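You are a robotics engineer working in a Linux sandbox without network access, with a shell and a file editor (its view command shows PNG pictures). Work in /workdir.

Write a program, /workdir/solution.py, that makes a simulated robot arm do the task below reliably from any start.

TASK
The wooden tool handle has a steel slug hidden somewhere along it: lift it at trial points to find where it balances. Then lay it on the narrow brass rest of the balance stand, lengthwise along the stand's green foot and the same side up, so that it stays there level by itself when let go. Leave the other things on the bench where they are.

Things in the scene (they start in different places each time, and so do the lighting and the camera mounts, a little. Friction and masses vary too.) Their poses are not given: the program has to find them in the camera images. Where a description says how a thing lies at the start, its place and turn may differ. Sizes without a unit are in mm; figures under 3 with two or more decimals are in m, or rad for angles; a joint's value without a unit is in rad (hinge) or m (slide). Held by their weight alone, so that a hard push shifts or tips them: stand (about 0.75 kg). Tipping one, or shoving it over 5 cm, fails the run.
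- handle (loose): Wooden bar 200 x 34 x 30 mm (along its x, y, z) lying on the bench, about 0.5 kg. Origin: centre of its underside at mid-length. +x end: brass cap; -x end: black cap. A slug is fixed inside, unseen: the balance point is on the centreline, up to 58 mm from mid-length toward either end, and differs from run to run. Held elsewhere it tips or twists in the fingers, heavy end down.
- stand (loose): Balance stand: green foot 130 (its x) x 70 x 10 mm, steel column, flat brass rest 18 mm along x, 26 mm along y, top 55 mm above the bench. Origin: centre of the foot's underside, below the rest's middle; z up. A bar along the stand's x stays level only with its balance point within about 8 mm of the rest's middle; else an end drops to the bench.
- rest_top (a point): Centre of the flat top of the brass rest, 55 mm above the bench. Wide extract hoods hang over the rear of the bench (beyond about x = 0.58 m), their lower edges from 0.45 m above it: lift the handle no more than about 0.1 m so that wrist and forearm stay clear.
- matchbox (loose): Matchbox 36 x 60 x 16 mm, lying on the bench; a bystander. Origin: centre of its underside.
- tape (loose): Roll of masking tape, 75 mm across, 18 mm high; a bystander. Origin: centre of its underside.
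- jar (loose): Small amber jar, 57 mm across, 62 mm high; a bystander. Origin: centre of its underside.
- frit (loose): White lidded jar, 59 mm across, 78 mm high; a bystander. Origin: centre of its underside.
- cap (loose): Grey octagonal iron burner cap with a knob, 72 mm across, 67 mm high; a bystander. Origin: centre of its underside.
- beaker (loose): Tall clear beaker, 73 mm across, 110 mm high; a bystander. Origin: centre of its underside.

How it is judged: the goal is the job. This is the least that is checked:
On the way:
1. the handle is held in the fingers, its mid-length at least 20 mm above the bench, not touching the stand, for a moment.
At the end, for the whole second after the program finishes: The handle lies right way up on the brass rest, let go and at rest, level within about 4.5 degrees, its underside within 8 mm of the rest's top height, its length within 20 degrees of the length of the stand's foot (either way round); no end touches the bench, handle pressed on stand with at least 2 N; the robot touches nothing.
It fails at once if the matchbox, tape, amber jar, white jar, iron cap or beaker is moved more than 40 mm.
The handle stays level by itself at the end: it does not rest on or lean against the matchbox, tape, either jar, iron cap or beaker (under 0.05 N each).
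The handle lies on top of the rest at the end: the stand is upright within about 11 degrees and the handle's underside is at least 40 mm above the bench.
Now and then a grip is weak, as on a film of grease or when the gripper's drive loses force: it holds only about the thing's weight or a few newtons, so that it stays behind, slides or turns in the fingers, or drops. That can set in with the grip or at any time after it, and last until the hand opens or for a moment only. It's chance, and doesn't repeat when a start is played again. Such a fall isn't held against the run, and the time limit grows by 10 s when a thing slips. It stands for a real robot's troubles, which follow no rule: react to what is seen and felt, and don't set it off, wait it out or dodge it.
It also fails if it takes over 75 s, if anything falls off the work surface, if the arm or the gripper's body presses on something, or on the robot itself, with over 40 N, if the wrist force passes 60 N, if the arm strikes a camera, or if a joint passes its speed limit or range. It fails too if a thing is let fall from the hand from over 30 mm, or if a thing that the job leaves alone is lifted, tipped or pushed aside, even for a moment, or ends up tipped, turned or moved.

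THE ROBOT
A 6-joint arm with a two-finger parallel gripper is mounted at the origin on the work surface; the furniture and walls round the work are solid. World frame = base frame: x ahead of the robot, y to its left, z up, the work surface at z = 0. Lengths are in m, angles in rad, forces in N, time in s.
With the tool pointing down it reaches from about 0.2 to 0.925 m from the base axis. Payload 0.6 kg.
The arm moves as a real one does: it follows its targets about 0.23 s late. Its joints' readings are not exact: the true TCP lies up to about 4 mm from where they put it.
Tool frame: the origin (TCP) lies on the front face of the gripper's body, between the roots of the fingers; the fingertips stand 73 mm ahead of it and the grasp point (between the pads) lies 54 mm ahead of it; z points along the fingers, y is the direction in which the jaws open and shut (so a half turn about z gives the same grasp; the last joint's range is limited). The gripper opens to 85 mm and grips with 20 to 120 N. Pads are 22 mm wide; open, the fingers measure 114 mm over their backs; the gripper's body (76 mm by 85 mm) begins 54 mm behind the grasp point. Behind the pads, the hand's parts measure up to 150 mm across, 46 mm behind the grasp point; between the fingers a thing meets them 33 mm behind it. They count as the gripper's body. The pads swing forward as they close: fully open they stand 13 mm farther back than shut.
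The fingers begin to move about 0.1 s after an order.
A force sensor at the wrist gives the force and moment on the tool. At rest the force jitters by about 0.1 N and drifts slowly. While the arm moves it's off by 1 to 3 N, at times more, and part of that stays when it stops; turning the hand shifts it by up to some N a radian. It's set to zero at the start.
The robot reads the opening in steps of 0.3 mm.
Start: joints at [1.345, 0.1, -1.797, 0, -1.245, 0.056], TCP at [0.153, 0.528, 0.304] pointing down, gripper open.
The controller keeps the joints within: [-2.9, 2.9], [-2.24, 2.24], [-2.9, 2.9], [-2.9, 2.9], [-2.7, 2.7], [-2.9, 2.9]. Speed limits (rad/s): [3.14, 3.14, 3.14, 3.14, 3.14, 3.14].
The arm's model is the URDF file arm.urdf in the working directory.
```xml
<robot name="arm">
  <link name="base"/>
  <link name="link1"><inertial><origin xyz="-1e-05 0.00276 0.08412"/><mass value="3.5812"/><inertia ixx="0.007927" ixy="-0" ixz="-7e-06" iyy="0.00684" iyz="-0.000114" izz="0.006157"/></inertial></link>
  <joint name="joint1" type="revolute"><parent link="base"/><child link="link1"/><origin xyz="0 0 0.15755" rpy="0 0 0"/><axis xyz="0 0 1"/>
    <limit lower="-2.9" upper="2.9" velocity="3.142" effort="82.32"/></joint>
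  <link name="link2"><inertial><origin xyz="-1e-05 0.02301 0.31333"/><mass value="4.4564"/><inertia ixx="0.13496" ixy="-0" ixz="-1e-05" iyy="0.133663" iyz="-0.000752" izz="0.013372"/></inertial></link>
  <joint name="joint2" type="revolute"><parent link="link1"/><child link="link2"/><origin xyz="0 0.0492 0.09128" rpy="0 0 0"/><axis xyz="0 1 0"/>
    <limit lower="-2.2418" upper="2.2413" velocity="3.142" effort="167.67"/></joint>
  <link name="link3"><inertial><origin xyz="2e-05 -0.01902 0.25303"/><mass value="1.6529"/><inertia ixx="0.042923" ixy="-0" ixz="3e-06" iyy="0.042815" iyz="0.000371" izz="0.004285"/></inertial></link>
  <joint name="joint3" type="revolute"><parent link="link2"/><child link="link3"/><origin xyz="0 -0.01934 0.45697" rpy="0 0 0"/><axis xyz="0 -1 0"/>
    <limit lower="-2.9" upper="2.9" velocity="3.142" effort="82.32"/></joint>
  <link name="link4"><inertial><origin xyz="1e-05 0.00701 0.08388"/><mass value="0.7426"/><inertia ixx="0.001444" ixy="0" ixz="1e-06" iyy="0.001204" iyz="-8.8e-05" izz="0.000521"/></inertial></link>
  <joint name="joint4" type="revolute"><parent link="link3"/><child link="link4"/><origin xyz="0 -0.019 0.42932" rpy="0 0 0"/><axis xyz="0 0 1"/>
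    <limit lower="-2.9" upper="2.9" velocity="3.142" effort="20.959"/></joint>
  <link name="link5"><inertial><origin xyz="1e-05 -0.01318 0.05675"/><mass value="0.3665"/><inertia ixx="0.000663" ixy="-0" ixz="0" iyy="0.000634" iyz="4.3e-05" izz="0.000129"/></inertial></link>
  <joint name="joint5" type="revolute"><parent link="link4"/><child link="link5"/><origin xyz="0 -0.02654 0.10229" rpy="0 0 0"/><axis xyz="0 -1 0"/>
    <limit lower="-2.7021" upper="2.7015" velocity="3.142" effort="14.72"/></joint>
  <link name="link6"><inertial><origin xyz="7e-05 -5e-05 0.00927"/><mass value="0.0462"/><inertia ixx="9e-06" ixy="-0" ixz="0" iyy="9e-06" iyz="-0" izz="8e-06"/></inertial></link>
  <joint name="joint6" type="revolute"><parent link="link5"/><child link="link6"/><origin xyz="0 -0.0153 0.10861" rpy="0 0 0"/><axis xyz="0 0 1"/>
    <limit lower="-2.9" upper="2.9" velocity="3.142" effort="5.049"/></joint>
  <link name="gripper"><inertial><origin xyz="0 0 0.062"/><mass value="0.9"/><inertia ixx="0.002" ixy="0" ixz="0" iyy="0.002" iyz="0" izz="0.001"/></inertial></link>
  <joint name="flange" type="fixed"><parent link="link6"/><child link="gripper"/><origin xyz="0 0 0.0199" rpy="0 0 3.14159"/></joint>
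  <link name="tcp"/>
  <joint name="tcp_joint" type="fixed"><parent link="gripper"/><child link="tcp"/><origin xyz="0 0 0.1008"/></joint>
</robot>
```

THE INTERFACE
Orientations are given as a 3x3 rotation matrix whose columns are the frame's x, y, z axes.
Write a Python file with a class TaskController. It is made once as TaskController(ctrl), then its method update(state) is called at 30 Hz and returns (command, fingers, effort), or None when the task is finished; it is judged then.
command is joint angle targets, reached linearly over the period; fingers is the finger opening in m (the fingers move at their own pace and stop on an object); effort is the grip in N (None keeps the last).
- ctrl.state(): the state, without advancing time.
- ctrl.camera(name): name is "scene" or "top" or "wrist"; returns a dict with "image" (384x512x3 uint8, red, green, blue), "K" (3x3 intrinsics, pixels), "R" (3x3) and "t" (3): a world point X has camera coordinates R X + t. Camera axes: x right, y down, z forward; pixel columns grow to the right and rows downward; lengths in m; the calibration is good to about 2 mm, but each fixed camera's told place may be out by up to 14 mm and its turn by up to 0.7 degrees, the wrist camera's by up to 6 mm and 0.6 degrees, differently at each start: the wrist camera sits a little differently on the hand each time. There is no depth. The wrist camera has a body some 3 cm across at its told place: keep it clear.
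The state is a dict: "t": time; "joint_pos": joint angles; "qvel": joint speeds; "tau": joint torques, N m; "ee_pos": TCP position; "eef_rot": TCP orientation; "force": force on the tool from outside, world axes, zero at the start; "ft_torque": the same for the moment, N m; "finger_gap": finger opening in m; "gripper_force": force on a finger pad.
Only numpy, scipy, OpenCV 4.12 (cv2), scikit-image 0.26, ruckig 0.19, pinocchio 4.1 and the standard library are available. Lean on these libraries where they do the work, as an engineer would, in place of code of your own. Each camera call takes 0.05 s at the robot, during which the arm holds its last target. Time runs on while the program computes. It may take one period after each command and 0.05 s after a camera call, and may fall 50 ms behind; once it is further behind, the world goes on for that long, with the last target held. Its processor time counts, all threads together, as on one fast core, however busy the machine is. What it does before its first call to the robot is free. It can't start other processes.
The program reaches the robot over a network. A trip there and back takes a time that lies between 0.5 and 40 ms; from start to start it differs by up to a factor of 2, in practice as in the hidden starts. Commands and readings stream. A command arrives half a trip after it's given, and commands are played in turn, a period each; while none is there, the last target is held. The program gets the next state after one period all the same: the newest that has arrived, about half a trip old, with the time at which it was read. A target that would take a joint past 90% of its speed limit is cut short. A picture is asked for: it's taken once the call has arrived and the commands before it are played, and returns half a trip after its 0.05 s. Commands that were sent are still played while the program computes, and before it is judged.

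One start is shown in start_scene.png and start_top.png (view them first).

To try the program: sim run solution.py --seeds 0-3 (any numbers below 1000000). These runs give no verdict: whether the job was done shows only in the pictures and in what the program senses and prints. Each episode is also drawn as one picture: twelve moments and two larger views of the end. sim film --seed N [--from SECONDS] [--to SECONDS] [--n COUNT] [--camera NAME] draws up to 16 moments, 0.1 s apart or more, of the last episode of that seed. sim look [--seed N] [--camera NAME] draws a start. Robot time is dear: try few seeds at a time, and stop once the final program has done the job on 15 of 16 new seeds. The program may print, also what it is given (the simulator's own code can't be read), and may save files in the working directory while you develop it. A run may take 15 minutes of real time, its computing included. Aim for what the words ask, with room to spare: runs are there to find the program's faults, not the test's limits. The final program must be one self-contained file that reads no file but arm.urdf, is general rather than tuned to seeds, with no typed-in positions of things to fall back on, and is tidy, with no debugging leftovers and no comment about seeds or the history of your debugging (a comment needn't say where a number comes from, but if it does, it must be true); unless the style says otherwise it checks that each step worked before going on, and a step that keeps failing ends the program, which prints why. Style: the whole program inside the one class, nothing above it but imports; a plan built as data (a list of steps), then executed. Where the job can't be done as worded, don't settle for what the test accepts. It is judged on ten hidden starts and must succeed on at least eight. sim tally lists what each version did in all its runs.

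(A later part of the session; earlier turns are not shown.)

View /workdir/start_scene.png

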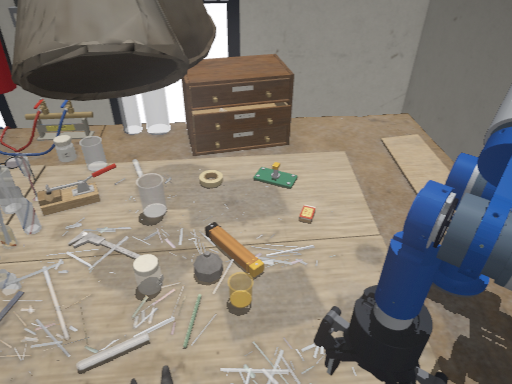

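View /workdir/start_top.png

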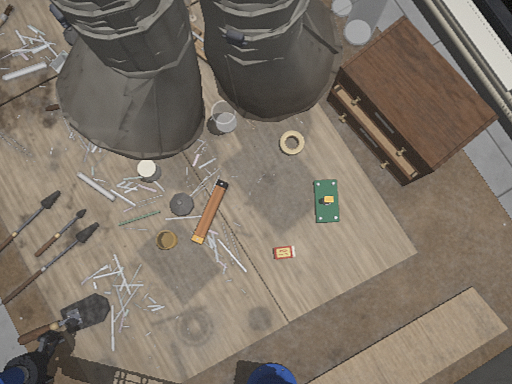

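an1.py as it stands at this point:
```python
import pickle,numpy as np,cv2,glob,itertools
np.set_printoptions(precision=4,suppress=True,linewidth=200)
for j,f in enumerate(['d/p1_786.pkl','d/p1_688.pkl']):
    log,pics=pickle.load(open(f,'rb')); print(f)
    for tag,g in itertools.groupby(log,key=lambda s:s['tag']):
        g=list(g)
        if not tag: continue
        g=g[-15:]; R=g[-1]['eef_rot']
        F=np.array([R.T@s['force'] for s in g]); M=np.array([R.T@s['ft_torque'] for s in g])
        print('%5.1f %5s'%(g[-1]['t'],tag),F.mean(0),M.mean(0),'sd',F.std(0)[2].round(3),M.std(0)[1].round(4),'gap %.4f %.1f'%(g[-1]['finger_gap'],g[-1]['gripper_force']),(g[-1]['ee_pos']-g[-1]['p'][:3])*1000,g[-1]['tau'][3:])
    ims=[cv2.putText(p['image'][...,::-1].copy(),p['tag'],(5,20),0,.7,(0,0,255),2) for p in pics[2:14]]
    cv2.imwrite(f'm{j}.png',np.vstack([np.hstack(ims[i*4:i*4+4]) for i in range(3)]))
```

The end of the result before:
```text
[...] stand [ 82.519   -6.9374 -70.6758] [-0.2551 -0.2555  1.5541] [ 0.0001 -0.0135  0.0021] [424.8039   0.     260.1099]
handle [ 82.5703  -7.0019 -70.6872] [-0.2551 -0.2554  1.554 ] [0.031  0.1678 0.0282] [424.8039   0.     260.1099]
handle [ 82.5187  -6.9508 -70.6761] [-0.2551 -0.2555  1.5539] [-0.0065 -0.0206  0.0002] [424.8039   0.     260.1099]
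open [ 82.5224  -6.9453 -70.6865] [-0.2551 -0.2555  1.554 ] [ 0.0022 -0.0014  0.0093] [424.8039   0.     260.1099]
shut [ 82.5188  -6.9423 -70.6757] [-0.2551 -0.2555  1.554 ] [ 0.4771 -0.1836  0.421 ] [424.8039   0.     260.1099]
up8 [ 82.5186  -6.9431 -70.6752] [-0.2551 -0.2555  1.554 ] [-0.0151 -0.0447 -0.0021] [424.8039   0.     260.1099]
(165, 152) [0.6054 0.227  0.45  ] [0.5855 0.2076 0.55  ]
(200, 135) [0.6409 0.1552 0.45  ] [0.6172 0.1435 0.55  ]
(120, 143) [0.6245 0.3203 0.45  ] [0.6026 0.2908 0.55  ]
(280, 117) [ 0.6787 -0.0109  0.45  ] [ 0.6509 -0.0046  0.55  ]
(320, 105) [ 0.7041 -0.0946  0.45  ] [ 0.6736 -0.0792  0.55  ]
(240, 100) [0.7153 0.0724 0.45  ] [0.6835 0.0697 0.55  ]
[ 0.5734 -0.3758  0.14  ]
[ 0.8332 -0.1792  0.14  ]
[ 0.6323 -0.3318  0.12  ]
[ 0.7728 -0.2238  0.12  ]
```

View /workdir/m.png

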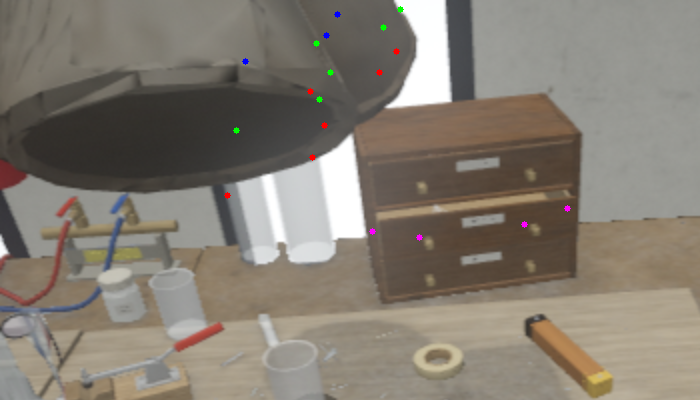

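```bash
cd /workdir; cat > solution.py <<'E'
import itertools
from collections import Counter, deque, namedtuple

import cv2
import numpy as np
import pinocchio as pin
from ruckig import InputParameter, OutputParameter, Result, Ruckig, Synchronization
from scipy.optimize import least_squares


class TaskController:
    """Finds the handle's balance point by trial lifts and lays it on the stand's rest.

    Each trial lift reads weight and moment at the wrist, which tell how far the balance
    point is from the fingers. The top camera finds things roughly, the wrist camera exactly.

    A pose is (x, y, z, yaw, pitch) of a frame whose z is up: for the hand it lies at the TCP
    with x toward the wrist camera, for a thing at the middle of its underside.
    Steps are generators that yield once per control period.
    """

    class Trouble(Exception):
        """A step's check has failed."""

    Step = namedtuple("Step", "name action remedy")
    # A coloured box with rounded edges; hues are OpenCV's (0 to 180).
    Part = namedtuple("Part", "name size rounding hues")
    # Where a trial lift held the handle and where it felt the balance, both along the handle.
    Trial = namedtuple("Trial", "held_at balance weight")

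    WOOD = Part("handle", (0.164, 0.034, 0.030), 0.003, (6, 16))  # the bar between its caps
    FOOT = Part("stand", (0.130, 0.070, 0.010), 0.001, (50, 100))
    HANDLE_LENGTH = 0.200
    BALANCE_RANGE = 0.060
    REST_HEIGHT = 0.055

    PERIOD = 1 / 30
    TRIES = 4
    TOOL_DOWN = np.diag([1.0, -1.0, -1.0])
    WRIST_RANGE = 2.8
    WIDE, NARROW, SHUT = 0.085, 0.052, 0.0  # finger openings
    EFFORT = 70.0
    GRIP_HEIGHT = 0.079  # of the TCP above the handle's underside
    VIEW_HEIGHT = 0.160
    TRIAL_LIFT = 0.015
    FAST, CARRY, SLOW, PROBE, CREEP = 0.30, 0.20, 0.08, 0.015, 0.006  # speeds

    def __init__(self, ctrl):
        self.model = pin.buildModelFromUrdf("arm.urdf")
        self.data = self.model.createData()
        self.tcp = self.model.getFrameId("tcp")
        self.ctrl = ctrl
        self.state = ctrl.state()
        self.joints = np.array(self.state["joint_pos"])
        self.fingers = self.WIDE

        self.ruckig = Ruckig(5, self.PERIOD)
        self.motion, self.sample = InputParameter(5), OutputParameter(5)
        self.motion.current_position = [*self.state["ee_pos"], self.joints[0] - self.joints[5], 0.0]
        self.motion.max_acceleration = [0.8, 0.8, 0.8, 4.0, 2.0]
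        self.motion.max_jerk = [6.0, 6.0, 6.0, 25.0, 15.0]
        self.motion.synchronization = Synchronization.Phase

        self.mount_error = np.zeros(6)  # of the wrist camera, as a twist in its own frame
        self.stand = self.handle = None  # poses, as last known
        self.home = None  # where the handle lay at the start: a place known to be clear
        self.obstacles = None  # bench points covered by bulky things
        self.trials = []
        self.holding = False
        self.held_at = 0.0  # where along the handle the fingers are
        self.in_hand = self.in_hand_seen = None  # handle in the hand frame: as meant, as seen
        self.tare = None
        self.lay_yaw = None  # of the hand at the stand
        self.disturbed = False  # the handle has fallen and may lie against something
        self.blocked = 0  # how often in a row the fingers could not get round it
        self.runner = self.execute(self.make_plan())

    def update(self, state):
        self.state = state
        try:
            next(self.runner)
        except StopIteration:
            return None
        return self.joints, self.fingers, self.EFFORT

    # ------------------------------------------------------------------ plan

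    def make_plan(self):
        """The steps. A remedy is (steps that put things right, the step to go on from)."""
        Step = self.Step
        recover = []
        recover_at = {name: (recover, name) for name in ("first look", "second look")}
        first, second = recover_at["first look"], recover_at["second look"]
        recover += [
            Step("put back", self.put_back, second),
            Step("search", self.search, second),
            Step("look where it fell", self.look_at_handle, second),
            Step("retrieve", self.retrieve, second),
            Step("recheck stand", self.recheck_stand, ([], "measure stand")),
        ]
        set_down = [Step("set down again", self.set_down, second)]
        return [
            Step("survey", self.survey, ([], "survey")),
            Step("measure stand", self.measure_stand, ([], "measure stand")),
            Step("first look", self.look_at_lying_handle, first),
            Step("first grip", self.grip_at_balance, first),
            Step("first trial lift", self.trial_lift, (set_down, "first look")),
            Step("set down", self.set_down, second),
            Step("second look", self.look_at_lying_handle, second),
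            Step("second grip", self.grip_at_balance, second),
            Step("second trial lift", self.trial_lift, (set_down, "second look")),
            Step("confirm balance", self.confirm_balance, (set_down, "second look")),
            Step("carry", self.carry_to_stand, second),
            Step("lay", self.lay_on_rest, second),
            Step("verify", self.verify, second),
        ]

    def execute(self, plan):
        names = [step.name for step in plan]
        todo, failures = deque(plan), Counter()
        while todo:
            step = todo.popleft()
            try:
                finished = yield from step.action()
            except self.Trouble as trouble:
                self.say(f"{step.name} failed: {trouble}")
                yield from self.halt()
                failures[step.name] += 1
                if failures[step.name] >= self.TRIES:
                    self.say(f"giving up: '{step.name}' keeps failing ({trouble})")
                    return
                steps, resume = step.remedy
                todo = deque(steps + plan[names.index(resume):])
                continue
            if finished:
                self.say("done: the handle lies level on the rest")
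                return

    def say(self, text):
        print(f"[{self.state['t']:5.1f} s] {text}")

    def require(self, condition, complaint):
        if not condition:
            raise self.Trouble(complaint)

    # ----------------------------------------------------------------- steps

    def survey(self):
        """Finds stand, handle and bulky bystanders roughly, from above."""
        yield
        picture = self.ctrl.camera("top")
        self.stand = self.spot(picture, self.FOOT)
        self.handle = self.spot(picture, self.WOOD)
        self.obstacles = self.find_obstacles(picture)

    def measure_stand(self):
        """Views the stand twice, half a turn apart, which also shows the camera's mount error."""
        x, y = min(self.stand[0], 0.61), self.stand[1]
        bearing = np.arctan2(y, x)
        across = self.nearest_turn(self.stand[3], bearing, np.pi) + np.array([1, -1]) * np.pi / 2
        z = min(self.VIEW_HEIGHT, self.ceiling(x))
        yield from self.move([*self.open_ground([x, y]), z, across[0], 0], self.FAST, blend=0.06)
        pictures = []
        for yaw in across:
            yield from self.move([x, y, z, yaw, 0], self.FAST)
            pictures.append((yield from self.photograph()))
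        guesses = [self.spot(self.corrected(p), self.FOOT) for p in pictures]
        outlines = [self.outline(self.corrected(p), self.FOOT, g) for p, g in zip(pictures, guesses)]

        def residuals(v):
            pose = [v[0], v[1], 0, v[2], 0]
            misses = [self.misses(self.corrected(p, v[3:]), self.FOOT, pose, points)
                      for p, points in zip(pictures, outlines)]
            return np.concatenate(misses + [v[3:6] / 0.004, v[6:] / 0.004])

        v = self.solve(residuals, [*guesses[0][[0, 1, 3]], *np.zeros(6)], 6, "stand")
        stand = np.array([v[0], v[1], 0, v[2], 0])
        if self.home is None:
            top_camera_error = stand[:2] - self.stand[:2]
            self.handle[:2] += top_camera_error
            self.obstacles += top_camera_error
        self.stand, self.mount_error = stand, v[3:]
        self.say(f"stand at {self.describe(stand)}")

    def look_at_handle(self):
        """Measures the handle's pose from just above it, the hand already turned to grip."""
        for _ in range(3):
            view = self.hand_over_handle(0.0, self.VIEW_HEIGHT)
            view[2] = min(view[2], self.ceiling(view[0]) + self.handle[2])
            yield from self.move(view, self.FAST)
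            self.fingers = self.WIDE
            picture = self.corrected((yield from self.photograph()))
            expected, self.handle = self.handle, self.fit_handle(picture, self.handle)
            if np.linalg.norm(self.handle[:2] - expected[:2]) < 0.012:
                self.say(f"handle at {self.describe(self.handle)}")
                return
        raise self.Trouble("the handle's place does not settle")

    def look_at_lying_handle(self):
        yield from self.look_at_handle()
        self.require(self.lies_level(0.0), "the handle is not flat on the bench")
        self.handle[[2, 4]] = 0.0
        if self.home is None:
            self.home = self.handle.copy()

    def grip_at_balance(self):
        yield from self.grip(self.balance())

    def trial_lift(self):
        """Lifts the handle just clear and works out the balance point from weight and moment."""
        yield from self.move(self.pose() + [0, 0, self.TRIAL_LIFT, 0, 0], self.SLOW, self.check_held)
        yield from self.settle()
        load = (yield from self.read_wrench()) - self.tare
        sag, tilt = self.measure_slip((yield from self.photograph()))
        self.require(abs(sag) < 0.003 and abs(tilt) < 0.035,
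                     f"it slid {sag * 1000:.1f} mm and turned {np.degrees(tilt):.1f} deg in the fingers")
        weight = -load[2]
        self.require(3.0 < weight < 8.0, f"the hand carries {weight:.1f} N")
        lever = load[4] / weight * self.in_hand.rotation[0, 0]
        self.trials.append(self.Trial(self.held_at, self.held_at + lever, weight))
        self.say(f"held at {self.held_at * 1000:+.1f} mm: {weight:.2f} N, "
                 f"balance at {(self.held_at + lever) * 1000:+.1f} mm")

    def confirm_balance(self):
        """The last lift was made at the estimated balance point, so it must have felt balanced."""
        yield
        last = self.trials[-1]
        self.require(len(self.trials) > 1 and abs(last.balance - last.held_at) < 0.005,
                     "the balance point needs another trial")

    def set_down(self):
        """Lowers the handle to the bench beneath it and lets go."""
        if self.is_held():
            handle = self.frame(self.pose()) * self.in_hand
            ends = [handle.act(np.array([side * self.HANDLE_LENGTH / 2, 0, 0]))[2] for side in (-1, 1)]
            touching = self.pose()[2] - min(ends)
            yield from self.lower_until_borne(touching + 0.003, self.GRIP_HEIGHT - 0.003)
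        yield from self.let_go()

    def carry_to_stand(self):
        yield from self.carry(self.hand_at_rest())

    def lay_on_rest(self):
        """Lowers the balance point onto the middle of the rest, by touch, and lets go."""
        sag, tilt = self.measure_slip((yield from self.photograph()))
        self.require(abs(sag) < 0.012 and abs(tilt) < 0.2,
                     f"it slid {sag * 1000:.1f} mm and turned {np.degrees(tilt):.1f} deg in the fingers")
        goal = self.hand_at_rest()
        yield from self.move(goal + [0, 0, 0.008, 0, 0], self.SLOW, self.check_held)
        height = yield from self.lower_until_borne(goal[2] + 0.006, goal[2] - 0.014)
        self.require(height is not None, "the rest was not felt")
        self.say(f"rest felt {(height - goal[2]) * 1000:+.1f} mm from where it was expected")
        yield from self.let_go()
        self.disturbed = True

    def verify(self):
        """Withdraws the hand and sees that the handle stays level by itself."""
        yield from self.wait(0.5)
        yield from self.move(self.pose() + [0, 0, 0.030, 0, 0], self.SLOW)
        for _ in range(2):
            picture = self.corrected((yield from self.photograph()))
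            self.handle = self.fit_handle(picture, self.handle)
            self.require(self.lies_on_rest(), f"the handle lies at {self.describe(self.handle)}")
            yield from self.wait(0.5)
        self.say(f"handle at {self.describe(self.handle)}")
        return True

    # -------------------------------------------------------- recovery steps

    def put_back(self):
        """Frees the hand, first returning the handle to its old place if it is still held."""
        if self.is_held():
            yield from self.carry(self.hand_for(self.home, self.pose()[3]))
        yield from self.set_down()

    def search(self):
        """Looks over the place where the handle was last, from higher up and nearer the base."""
        self.disturbed = True
        here = self.pose()
        yield from self.move([*here[:2], max(here[2], self.ceiling(here[0])), *here[3:]], self.CARRY)
        self.fingers = self.WIDE
        bearing = np.arctan2(self.handle[1], self.handle[0])
        back = self.handle[:2] - 0.13 * np.array([np.cos(bearing), np.sin(bearing)])
        yield from self.move([*back, 0.22, bearing, -0.5], self.FAST)
        picture = self.corrected((yield from self.photograph()))
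        self.handle = self.fit_handle(picture, self.spot(picture, self.WOOD))

    def retrieve(self):
        """Brings a handle that lies on or against something back to its old place."""
        if self.lies_on_rest():
            return (yield from self.verify())
        if self.lies_level(0.0) and not self.blocked:
            return False
        yield from self.grip(self.balance() + (0.0, 0.035, -0.035)[self.blocked % 3])
        yield from self.move(self.pose() + [0, 0, 0.02, 0, 0], self.SLOW, self.check_held)
        yield from self.put_back()
        self.disturbed = False
        return False

    def recheck_stand(self):
        """Measures the stand again if the handle may have fallen against it."""
        if not self.trials:
            return
        x, y = min(self.stand[0], 0.61), self.stand[1]
        yaw = self.nearest_turn(self.stand[3] + np.pi / 2, np.arctan2(y, x), np.pi)
        yield from self.rise()
        self.fingers = self.WIDE
        yield from self.move([x, y, min(self.VIEW_HEIGHT, self.ceiling(x)), yaw, 0], self.FAST)
        picture = self.corrected((yield from self.photograph()))
        self.stand = self.fit(picture, self.FOOT, self.stand, [0.05, 0.05, 1e-4, 0.5, 1e-3])
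        self.say(f"stand at {self.describe(self.stand)}")

    # -------------------------------------------------------------- handling

    def grip(self, along):
        """Closes the fingers on the handle, this far along it from mid-length."""
        along = float(np.clip(along, -self.BALANCE_RANGE, self.BALANCE_RANGE))
        self.fingers = self.NARROW
        if self.disturbed:
            yield from self.feel_way_down(along)
        else:
            yield from self.move(self.hand_over_handle(along, self.GRIP_HEIGHT + 0.045), self.FAST, blend=0.004)
            yield from self.move(self.hand_over_handle(along, self.GRIP_HEIGHT), self.SLOW)
        yield from self.settle()
        self.tare = yield from self.read_wrench()
        self.fingers = self.SHUT
        yield from self.wait(0.5)
        gap, width = self.state["finger_gap"], self.WOOD.size[1]
        self.require(abs(gap - width) < 0.003,
                     f"the fingers closed to {gap * 1000:.0f} mm: no handle, or it lies on its side")
        hand = self.frame(self.pose())
        self.in_hand = hand.actInv(self.frame(self.handle))
        picture = self.corrected(self.ctrl.camera("wrist"))
        self.in_hand_seen = self.hand().actInv(self.frame(self.fit_handle(picture, self.handle, 0.002)))
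        self.held_at, self.holding, self.blocked = along, True, 0

    def feel_way_down(self, along):
        """Brings the open fingers down round a fallen handle, stopping if they meet anything."""
        yield from self.move(self.hand_over_handle(along, self.GRIP_HEIGHT + 0.05), self.SLOW)
        yield from self.settle()
        before = self.state["force"][2]
        goal = self.hand_over_handle(along, self.GRIP_HEIGHT)
        if (yield from self.move(goal, self.PROBE, lambda: self.state["force"][2] - before > 4.0)):
            self.stop_here()
            self.blocked += 1
            raise self.Trouble("the fingers met something beside the handle")

    def let_go(self):
        self.note_handle()
        self.holding, self.fingers = False, self.NARROW
        yield from self.wait(0.4)
        self.require(self.state["finger_gap"] > self.WOOD.size[1] + 0.005, "the fingers did not open")

    def carry(self, goal):
        """Carries the handle to above the hand pose `goal`, turning it over open ground."""
        start = self.pose()
        route = [[*start[:2], self.ceiling(start[0]), start[3], 0],
                 [*self.open_ground(start), self.ceiling(0), start[3], 0],
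                 [*self.open_ground(goal), self.ceiling(0), *goal[3:]]]
        for pose, blend in zip(route, (0.008, 0.03, 0.03)):
            yield from self.move(pose, self.CARRY, self.check_held, blend)
        yield from self.move([*goal[:2], self.ceiling(goal[0]), *goal[3:]], self.CARRY, self.check_held)

    def lower_until_borne(self, start, end):
        """Creeps down between two TCP heights until something bears the handle; gives that height."""
        x, y, z, yaw, pitch = self.pose()
        yield from self.move([x, y, min(z, start), yaw, pitch], self.SLOW)
        yield from self.settle()
        hanging = (yield from self.read_wrench(0.15))[2]

        def borne(load):
            return self.state["force"][2] - hanging > load

        while self.is_held() and self.pose()[2] > end + 1e-4:
            yield from self.move([x, y, end, yaw, pitch], self.CREEP, lambda: borne(2.5) or not self.is_held())
            for _ in range(3):
                yield
            if borne(2.5):
                self.stop_here()
                yield from self.wait(0.3)
                return self.state["ee_pos"][2]
        return None

    def is_held(self):
        return self.holding and self.state["finger_gap"] > self.WOOD.size[1] - 0.008

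    def check_held(self):
        self.note_handle()
        self.require(self.is_held(), "the handle fell from the fingers")

    def note_handle(self):
        if self.is_held():
            self.handle = self.to_pose(self.hand() * self.in_hand)

    def measure_slip(self, picture):
        """How far the handle has sunk and turned in the fingers; allows for it if it is real."""
        self.check_held()
        hand = self.hand()
        seen = self.fit_handle(self.corrected(picture), self.to_pose(hand * self.in_hand_seen), 0.002)
        seen = hand.actInv(self.frame(seen))
        slip = seen * self.in_hand_seen.inverse()
        between_pads = np.array([0, 0, self.WOOD.size[2] - self.GRIP_HEIGHT])
        sag, tilt = (between_pads - slip.act(between_pads))[2], self.to_pose(slip)[4]
        if abs(sag) > 0.002 or abs(tilt) > 0.02:
            self.in_hand, self.in_hand_seen = slip * self.in_hand, seen
        return sag, tilt

    def read_wrench(self, seconds=0.35):
        """Mean force and moment on the tool, in the hand frame."""
        samples = []
        for _ in range(round(seconds / self.PERIOD)):
            yield
            to_hand = self.hand().rotation.T
            samples.append([*to_hand @ self.state["force"], *to_hand @ self.state["ft_torque"]])
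        return np.mean(samples, axis=0)

    # -------------------------------------------------------------- geometry

    def balance(self):
        """Best estimate of the balance point along the handle; near misses count most."""
        if not self.trials:
            return 0.0
        held_at, balance, _ = np.transpose(self.trials)
        if len(balance) > 2:
            return np.median(balance)
        return np.average(balance, weights=1 / (0.0012 ** 2 + (0.05 * (balance - held_at)) ** 2))

    def lies_level(self, height):
        return abs(self.handle[2] - height) < 0.005 and abs(self.handle[4]) < 0.045

    def lies_on_rest(self):
        askew = self.nearest_turn(self.handle[3], self.stand[3], np.pi) - self.stand[3]
        return self.lies_level(self.REST_HEIGHT) and abs(askew) < 0.26

    def hand_over_handle(self, along, height):
        """Hand pose square above a point of the handle, turned as suits laying it on the rest."""
        handle = self.frame(self.handle)
        options = []
        for way, end, askew in itertools.product((1, -1), (0, np.pi), (0, 0.17, -0.17)):
            pick = self.to_pose(handle * self.frame([along, 0, height, 0 if way > 0 else np.pi, 0]))
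            pick_bearing, lay_bearing = (np.arctan2(p[1], p[0]) for p in (self.handle, self.stand))
            pick[3] = self.nearest_turn(pick[3], pick_bearing)
            lay_yaw = self.nearest_turn(self.stand[3] + end + askew, lay_bearing)
            if max(abs(pick[3] - pick_bearing), abs(lay_yaw - lay_bearing)) < self.WRIST_RANGE - 0.1:
                crowding = max(0.0, 0.015 - self.clearance(lay_yaw if way > 0 else lay_yaw + np.pi))
                turning = abs(pick[3] - self.pose()[3]) + abs(lay_yaw - pick[3])
                options.append((5000 * crowding + 60 * abs(askew) + turning, lay_yaw, pick))
        _, self.lay_yaw, pick = min(options, key=lambda option: option[0])
        return pick

    def clearance(self, yaw):
        """Distance from bystanders to the handle lying on the rest at this yaw."""
        middle = self.frame([*self.stand[:3], yaw, 0]) * self.frame([-self.balance(), 0, 0, 0, 0])
        local = (self.obstacles - middle.translation[:2]) @ middle.rotation[:2, :2]
        outside = np.maximum(np.abs(local) - [self.HANDLE_LENGTH / 2, self.WOOD.size[1] / 2], 0)
        return np.linalg.norm(outside, axis=1).min(initial=1.0)

    def hand_at_rest(self):
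        """Hand pose that has the handle level, its balance point on the middle of the rest."""
        yaw = self.lay_yaw if self.in_hand.rotation[0, 0] > 0 else self.lay_yaw + np.pi
        handle = self.frame([*self.stand[:2], self.REST_HEIGHT, yaw, 0]) * self.frame([-self.balance(), 0, 0, 0, 0])
        return self.hand_for(self.to_pose(handle), self.lay_yaw)

    def hand_for(self, handle_pose, near_yaw):
        """Hand pose that puts the held handle at a pose, or end for end if the wrist needs that."""
        options = []
        for end in (0, np.pi):
            pose = self.to_pose(self.frame(handle_pose) * self.frame([0, 0, 0, end, 0]) * self.in_hand.inverse())
            bearing = np.arctan2(pose[1], pose[0])
            pose[3] = self.nearest_turn(pose[3], bearing)
            if abs(pose[3] - bearing) < self.WRIST_RANGE + 0.05:
                options.append(pose)
        return min(options, key=lambda pose: abs(pose[3] - near_yaw))

    @staticmethod
    def ceiling(x):
        """Highest TCP height for work: lower toward the rear, where the hoods hang."""
        return np.interp(x, [0.56, 0.66], [0.172, 0.150])

    @staticmethod
    def open_ground(point):
        """Nearest place where the handle can swing round clear of the bench's rear and sides."""
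        return min(point[0], 0.50), np.clip(point[1], -0.15, 0.15)

    @staticmethod
    def nearest_turn(angle, reference, period=2 * np.pi):
        return reference + (angle - reference + period / 2) % period - period / 2

    @staticmethod
    def frame(pose):
        return pin.SE3(pin.rpy.rpyToMatrix(0.0, float(pose[4]), float(pose[3])), np.array(pose[:3], float))

    @staticmethod
    def to_pose(frame):
        _, pitch, yaw = pin.rpy.matrixToRpy(frame.rotation)
        return np.array([*frame.translation, yaw, pitch])

    @staticmethod
    def describe(pose):
        return "({:.1f}, {:.1f}, {:.1f}) mm, yaw {:.1f}, pitch {:.1f} deg".format(
            *pose[:3] * 1000, *np.degrees(pose[3:]))

    # ---------------------------------------------------------------- motion

    def pose(self):
        """The hand's commanded pose."""
        return np.array(self.motion.current_position)

    def hand(self):
        """The hand's measured frame."""
        return pin.SE3(np.array(self.state["eef_rot"]) @ self.TOOL_DOWN, np.array(self.state["ee_pos"]))

    def move(self, goal, speed, watch=None, blend=0.0):
        """Heads for a pose, handing over once within `blend` of it. True if `watch` stopped it."""
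        goal = np.array(goal, float)
        self.motion.target_position = goal
        self.motion.max_velocity = [speed, speed, speed, 7 * speed, 4 * speed]
        while True:
            result = self.ruckig.update(self.motion, self.sample)
            self.sample.pass_to_input(self.motion)
            self.joints = self.inverse_kinematics(self.pose())
            yield
            if watch and watch():
                return True
            if result != Result.Working or np.linalg.norm((goal - self.pose()) * [1, 1, 1, 0.15, 0.15]) < blend:
                return False

    def halt(self):
        """Brakes along the way the hand is going."""
        yield from self.move(self.pose() + 0.2 * np.array(self.motion.current_velocity), self.FAST)

    def stop_here(self):
        """Ends a slow descent at the height the lagging arm has reached."""
        pose = self.pose()
        pose[2] = self.state["ee_pos"][2]
        self.motion.current_position = pose
        self.motion.current_velocity = self.motion.current_acceleration = np.zeros(5)
        self.joints = self.inverse_kinematics(pose)

    def rise(self):
        """Lifts the fingers straight up, clear of the things on the bench."""
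        pose = self.pose()
        pose[2] = max(pose[2], min(self.VIEW_HEIGHT, self.ceiling(pose[0])))
        yield from self.move(pose, self.FAST, blend=0.01)

    def wait(self, seconds):
        for _ in range(round(seconds / self.PERIOD)):
            yield

    def settle(self):
        """Waits until the arm has caught up with its target."""
        for _ in range(round(1.0 / self.PERIOD)):
            yield
            lag = np.linalg.norm(self.pose()[:3] - self.state["ee_pos"])
            if lag < 0.0005 and np.abs(self.state["qvel"]).max() < 0.01:
                return

    def inverse_kinematics(self, pose):
        hand = self.frame(pose)
        goal, joints = pin.SE3(hand.rotation @ self.TOOL_DOWN, hand.translation), self.joints.copy()
        for _ in range(10):
            pin.framesForwardKinematics(self.model, self.data, joints)
            error = pin.log(self.data.oMf[self.tcp].actInv(goal)).vector
            if np.abs(error).max() < 1e-6:
                break
            joints += np.linalg.solve(pin.computeFrameJacobian(self.model, self.data, joints, self.tcp), error)
        return joints

    # ---------------------------------------------------------------- vision

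    def photograph(self):
        yield from self.settle()
        return self.ctrl.camera("wrist")

    def corrected(self, picture, mount_error=None):
        """A wrist picture with the camera's mount error taken out of its pose."""
        error = pin.exp6(np.array(self.mount_error if mount_error is None else mount_error))
        view = error * pin.SE3(np.array(picture["R"]), np.array(picture["t"]))
        return {**picture, "R": view.rotation, "t": view.translation}

    @staticmethod
    def onto_plane(picture, pixels, height):
        eye = -picture["R"].T @ picture["t"]
        rays = np.c_[pixels, np.ones(len(pixels))] @ np.linalg.inv(picture["K"]).T @ picture["R"]
        return (eye + rays * (height - eye[2]) / rays[:, 2:])[:, :2]

    @staticmethod
    def chroma(picture, blur=0.8):
        """Log ratios red/green and blue/green, which shadows leave unchanged."""
        log = np.log(cv2.GaussianBlur(picture["image"].astype(np.float32), (0, 0), blur) + 3)
        return log[..., [0, 2]] - log[..., [1]]

    def spot(self, picture, part):
        """Rough pose of the patch of the part's hue that best matches its size."""
        hsv = cv2.cvtColor(cv2.blur(picture["image"], (2, 2)), cv2.COLOR_RGB2HSV)
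        best, pose = 0.35, None
        for saturation in range(40, 170, 15):
            mask = cv2.inRange(hsv, (part.hues[0], saturation, 25), (part.hues[1], 255, 255))
            mask = cv2.morphologyEx(mask, cv2.MORPH_OPEN, np.ones((3, 3), np.uint8))
            mask = cv2.morphologyEx(mask, cv2.MORPH_CLOSE, np.ones((3, 3), np.uint8))
            for contour in cv2.findContours(mask, cv2.RETR_EXTERNAL, cv2.CHAIN_APPROX_SIMPLE)[0]:
                if cv2.contourArea(contour) < 200:
                    continue
                points = self.onto_plane(picture, contour[:, 0], 0.8 * part.size[2]).astype(np.float32)
                (x, y), sides, angle = cv2.minAreaRect(points)
                mismatch = (abs(max(sides) - part.size[0]) + abs(min(sides) - part.size[1])) / part.size[0]
                mismatch += 0.5 * (1 - cv2.contourArea(points) / max(sides[0] * sides[1], 1e-9))
                if mismatch < best:
                    yaw = np.radians(angle) + (np.pi / 2 if sides[1] > sides[0] else 0)
                    best, pose = mismatch, np.array([x, y, 0, yaw, 0])
        self.require(pose is not None, f"the {part.name} is not to be seen")
        return self.toward_brass(picture, pose) if part is self.WOOD else pose

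    def toward_brass(self, picture, pose):
        """The handle's pose with x toward the brass cap, the more colourful one."""
        frame, chroma = self.frame(pose), self.chroma(picture, 1.5)
        yellowness = []
        for side in (1, -1):
            cap = [frame.act(np.array([side * x, y, self.WOOD.size[2]]))
                   for x in (0.086, 0.091, 0.096) for y in (-0.009, 0.009)]
            columns, rows = np.clip(self.project(picture, np.array(cap))[0].round().astype(int),
                                    0, np.array(chroma.shape[1::-1]) - 1).T
            yellowness.append(-chroma[rows, columns, 1].mean())
        return pose if yellowness[0] > yellowness[1] else self.to_pose(frame * self.frame([0, 0, 0, np.pi, 0]))

    def find_obstacles(self, picture):
        """Bench points under bulky patches that are greyer or more amber than the bench."""
        chroma = self.chroma(picture, 1.5)
        warmth = chroma[..., 0] - chroma[..., 1]
        odd = (np.abs(warmth - np.median(warmth[self.around_work(picture)])) > 0.14).astype(np.uint8)
        for part, pose in ((self.FOOT, self.stand), (self.WOOD, self.handle)):
            odd[cv2.dilate(self.silhouette(picture, part, pose), np.ones((5, 5), np.uint8)) > 0] = 0
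        odd = cv2.morphologyEx(odd, cv2.MORPH_OPEN, cv2.getStructuringElement(cv2.MORPH_ELLIPSE, (15, 15)))
        return self.onto_plane(picture, np.argwhere(odd[::2, ::2])[:, ::-1] * 2, 0.04)

    def around_work(self, picture):
        """Mask of the bench round the stand and the handle."""
        both = self.silhouette(picture, self.FOOT, self.stand) | self.silhouette(picture, self.WOOD, self.handle)
        return cv2.dilate(both, np.ones((61, 61), np.uint8)) > 0

    @staticmethod
    def project(picture, points):
        """Pixels and depths of world points."""
        seen = (points @ picture["R"].T + picture["t"]) @ picture["K"].T
        return seen[:, :2] / seen[:, 2:], seen[:, 2]

    def hull(self, picture, part, pose, inset=0.0):
        """Corners of the part's box that bound it in the picture, as pixels and depths."""
        half = np.array(part.size) / 2
        corners = np.array(list(itertools.product((-1, 1), repeat=3))) * (half - inset) + [0, 0, half[2]]
        frame = self.frame(pose)
        pixels, depths = self.project(picture, corners @ frame.rotation.T + frame.translation)
        order = cv2.convexHull(pixels.astype(np.float32), returnPoints=False)[:, 0]
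        return pixels[order], depths[order]

    def silhouette(self, picture, part, pose):
        mask = np.zeros(picture["image"].shape[:2], np.uint8)
        return cv2.fillConvexPoly(mask, self.hull(picture, part, pose)[0].round().astype(np.int32), 1)

    def outline(self, picture, part, pose):
        """Pixels on the outer edge of the part, which is expected at about this pose."""
        hsv = cv2.cvtColor(cv2.blur(picture["image"], (3, 3)), cv2.COLOR_RGB2HSV)
        expected = self.silhouette(picture, part, pose) > 0
        hued = expected & (cv2.inRange(hsv, (part.hues[0], 45, 25), (part.hues[1], 255, 255)) > 0)
        self.require(hued.sum() > 1000, f"the {part.name} is not where it was expected")
        chroma = self.chroma(picture)
        bench = np.median(chroma[::4, ::4][~expected[::4, ::4]], axis=0)
        colour = np.median(chroma[hued & (hsv[..., 1] >= np.median(hsv[..., 1][hued]))], axis=0) - bench
        self.require(np.linalg.norm(colour) > 0.2, f"the {part.name} is not where it was expected")
        alike = (chroma - bench) @ colour / (colour @ colour)
        unlike = np.abs((chroma - bench) @ [-colour[1], colour[0]]) / (colour @ colour)
        mask = ((alike > 0.45) & (unlike < 0.3 * np.maximum(alike, 1))).astype(np.uint8)
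        mask = cv2.morphologyEx(mask, cv2.MORPH_OPEN, np.ones((5, 5), np.uint8))
        mask = cv2.morphologyEx(mask, cv2.MORPH_CLOSE, np.ones((9, 9), np.uint8))
        count, labels = cv2.connectedComponents(mask)
        self.require(count > 1, f"the {part.name} is not where it was expected")
        patch = labels == 1 + np.bincount(labels[expected], minlength=count)[1:].argmax()
        contour = cv2.findContours(patch.astype(np.uint8), cv2.RETR_EXTERNAL, cv2.CHAIN_APPROX_NONE)[0][0]
        hull, points = cv2.convexHull(contour), contour[::3, 0].astype(float)
        convex = np.array([cv2.pointPolygonTest(hull, tuple(point), True) < 3 for point in points])
        in_frame = np.all((points > 1) & (points < np.array(mask.shape[::-1]) - 2), axis=1)
        self.require((convex & in_frame).sum() > 60, f"too little of the {part.name} is to be seen")
        return points[convex & in_frame]

    def misses(self, picture, part, pose, points):
        """How many pixels each outline point lies outside the part's silhouette at a pose."""
        corners, depths = self.hull(picture, part, pose, part.rounding)
        edges = np.roll(corners, -1, axis=0) - corners
        normals = edges[:, ::-1] * [1, -1] / np.linalg.norm(edges, axis=1, keepdims=True)
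        rounding = part.rounding * picture["K"][0, 0] * 2 / (depths + np.roll(depths, -1))
        return (points @ normals.T - (corners * normals).sum(axis=1) - rounding).max(axis=1)

    def solve(self, residuals, guess, priors, name):
        """Robust fit; the last `priors` residuals are priors, the others misses in pixels."""
        rough = least_squares(residuals, guess, loss="soft_l1", x_scale=0.01, max_nfev=25)
        fine = least_squares(residuals, rough.x, loss="cauchy", x_scale=0.01, max_nfev=15)
        miss = np.percentile(np.abs(fine.fun[:-priors]), 70)
        self.require(miss < 1.8, f"the {name}'s outline fits badly ({miss:.1f} pixels)")
        return fine.x

    def fit(self, picture, part, guess, spread):
        """Pose of a part from its outline, held to the guess as loosely as `spread` says."""
        points = self.outline(picture, part, guess)
        return self.solve(lambda pose: np.r_[self.misses(picture, part, pose, points), (pose - guess) / spread],
                          guess, 5, part.name)

    def fit_handle(self, picture, guess, spread=0.02):
        return self.fit(picture, self.WOOD, guess, [spread, spread, 0.02, 0.3, 0.2])
E
cat > off.py <<'E'
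import pickle,numpy as np,cv2,time,solution
from scipy.optimize import least_squares
np.set_printoptions(precision=4,suppress=True,linewidth=200)
T=solution.TaskController
class C:
    def __init__(s,st): s.st=st
    def state(s): return s.st
def drive(g):
    try:
        while True: next(g)
    except StopIteration as e: return e.value
if __name__=='__main__':
  out=[]
  for f in ['d/p1_786.pkl','d/p1_688.pkl']:
    log,pics=pickle.load(open(f,'rb')); c=C(log[0]); s=T(c)
    seq=iter([pics[0],pics[2],pics[3]]); c.camera=lambda n:next(seq)
    t=time.process_time(); drive(s.survey()); print('survey',time.process_time()-t,s.stand,s.handle)
    t=time.process_time(); drive(s.measure_stand()); print(time.process_time()-t,s.mount_error,s.handle)
    print('third',s.describe(s.fit(s.corrected(pics[4]),s.FOOT,s.stand,[.05,.05,.02,.5,.2])))
    h=s.handle
    for p in pics[5:]:
        q=s.corrected(p); g=h.copy(); g[2]=max(0,p['p'][2]-.083) if p['tag'].startswith('up') else 0
        t=time.process_time(); r=s.fit_handle(q,g,0.02 if p['tag']=='handle' else .002); dt=time.process_time()-t
        if p['tag']=='handle': h=r.copy(); h[4]=0
        pts=s.outline(q,s.WOOD,g); m=s.misses(q,s.WOOD,r,pts)
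        print(p['tag'],s.describe(r),'%.2fs'%dt,len(pts),np.percentile(abs(m),[50,70,90]))
        im=p['image'][...,::-1].copy()
        for u,e in zip(pts,m): cv2.circle(im,tuple(u.astype(int)),1,(0,255,0) if abs(e)<1.5 else (0,0,255),-1)
        if p['tag'] in('handle','shut'): out.append(im)
  cv2.imwrite('m.png',np.vstack([np.hstack(out[:5]),np.hstack(out[5:])]))
E
OMP_NUM_THREADS=1 python3 off.py
```

View /workdir/m.png

```text
survey 0.03504474599999996 [ 0.569  -0.1444  0.      3.1089  0.    ] [ 0.4691 -0.0249  0.      1.0311  0.    ]
[  0.0 s] stand at (583.1, -164.4, 0.0) mm, yaw 175.9, pitch 0.0 deg
0.06181473599999998 [-0.0076  0.0129  0.0015  0.035   0.015   0.0005] [ 0.4832 -0.045   0.      1.0311  0.    ]
third (583.7, -164.2, -1.0) mm, yaw 175.7, pitch -2.6 deg
handle (483.1, -39.4, -9.1) mm, yaw 59.4, pitch 0.5 deg 0.02s 238 [0.3935 0.6048 5.4653]
handle (483.3, -43.5, 0.2) mm, yaw 58.9, pitch 3.4 deg 0.02s 228 [0.4469 0.6611 1.017 ]
open (487.8, -38.4, 0.6) mm, yaw 59.2, pitch -1.2 deg 0.02s 269 [0.2243 0.3597 0.565 ]
shut (485.2, -36.9, 0.8) mm, yaw 60.3, pitch -1.0 deg 0.02s 270 [0.2751 0.4112 0.6199]
up8 (484.6, -36.9, 8.5) mm, yaw 60.3, pitch -1.3 deg 0.03s 269 [0.2774 0.4364 0.7137]
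up30 (484.6, -36.8, 30.4) mm, yaw 60.3, pitch -1.5 deg 0.02s 270 [0.2892 0.4354 0.7449]
open (481.5, -42.2, 1.6) mm, yaw 60.3, pitch -1.6 deg 0.02s 195 [0.2928 0.4374 0.9172]
shut (482.4, -42.3, 1.4) mm, yaw 59.9, pitch -1.8 deg 0.02s 195 [0.3017 0.5012 1.3156]
up8 (481.9, -42.3, 8.4) mm, yaw 59.9, pitch -2.7 deg 0.02s 197 [0.334  0.4906 1.1785]
up30 (481.9, -42.3, 30.7) mm, yaw 59.9, pitch -2.5 deg 0.02s 195 [0.3088 0.4519 1.1589]
open (481.7, -42.9, -0.3) mm, yaw 60.0, pitch -1.8 deg 0.02s 253 [0.2552 0.3633 0.5092]
shut (481.4, -42.9, -0.3) mm, yaw 59.9, pitch -1.9 deg 0.02s 254 [0.2674 0.3848 0.5685]
up8 (480.8, -42.9, 7.3) mm, yaw 59.8, pitch -1.9 deg 0.02s 254 [0.257  0.3707 0.5211]
up30 (480.8, -42.9, 29.2) mm, yaw 59.8, pitch -2.2 deg 0.02s 254 [0.2585 0.3858 0.5668]
survey 0.02222848200000005 [0.4876 0.1202 0.     0.1749 0.    ] [ 0.5089 -0.1543  0.      2.4863  0.    ]
[  0.0 s] stand at (484.2, 119.9, 0.0) mm, yaw 10.8, pitch 0.0 deg
0.05880407899999984 [ 0.0021  0.0187  0.0008  0.0551 -0.0014 -0.0006] [ 0.5055 -0.1546  0.      2.4863  0.    ]
third (484.1, 119.8, -0.7) mm, yaw 10.6, pitch 3.5 deg
handle (507.4, -159.0, -7.7) mm, yaw 143.5, pitch -0.4 deg 0.02s 229 [0.3251 0.4946 3.4416]
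handle (505.5, -153.9, 0.8) mm, yaw 143.2, pitch -3.8 deg 0.02s 231 [0.4425 0.7044 1.1456]
open (510.4, -158.1, 1.2) mm, yaw 143.5, pitch 0.7 deg 0.02s 258 [0.2444 0.3844 0.6285]
shut (509.4, -160.2, 0.7) mm, yaw 143.1, pitch 1.1 deg 0.02s 257 [0.3178 0.4857 0.7552]
up8 (508.8, -160.0, 8.1) mm, yaw 143.1, pitch 1.6 deg 0.02s 256 [0.3361 0.4679 0.7846]
up30 (508.9, -160.0, 30.1) mm, yaw 143.1, pitch 1.8 deg 0.02s 257 [0.3114 0.4831 0.8628]
open (503.7, -156.3, 2.4) mm, yaw 143.0, pitch 1.0 deg 0.02s 182 [0.2533 0.3788 0.6105]
shut (504.4, -156.5, 1.5) mm, yaw 143.6, pitch 2.1 deg 0.02s 181 [0.3079 0.5422 1.0543]
up8 (504.0, -156.4, 8.8) mm, yaw 143.6, pitch 2.8 deg 0.02s 182 [0.2849 0.502  1.0635]
up30 (504.0, -156.3, 30.5) mm, yaw 143.6, pitch 2.8 deg 0.02s 184 [0.3189 0.5467 1.1134]
open (504.6, -155.9, -0.3) mm, yaw 143.4, pitch 0.9 deg 0.02s 253 [0.2476 0.3489 0.5175]
shut (504.6, -156.6, -0.5) mm, yaw 143.6, pitch 1.2 deg 0.02s 254 [0.2962 0.4234 0.6432]
up8 (504.7, -156.8, 7.1) mm, yaw 143.6, pitch 1.4 deg 0.02s 254 [0.3005 0.4351 0.6817]
up30 (504.7, -156.8, 29.1) mm, yaw 143.6, pitch 1.3 deg 0.02s 254 [0.2948 0.431  0.6605]
```

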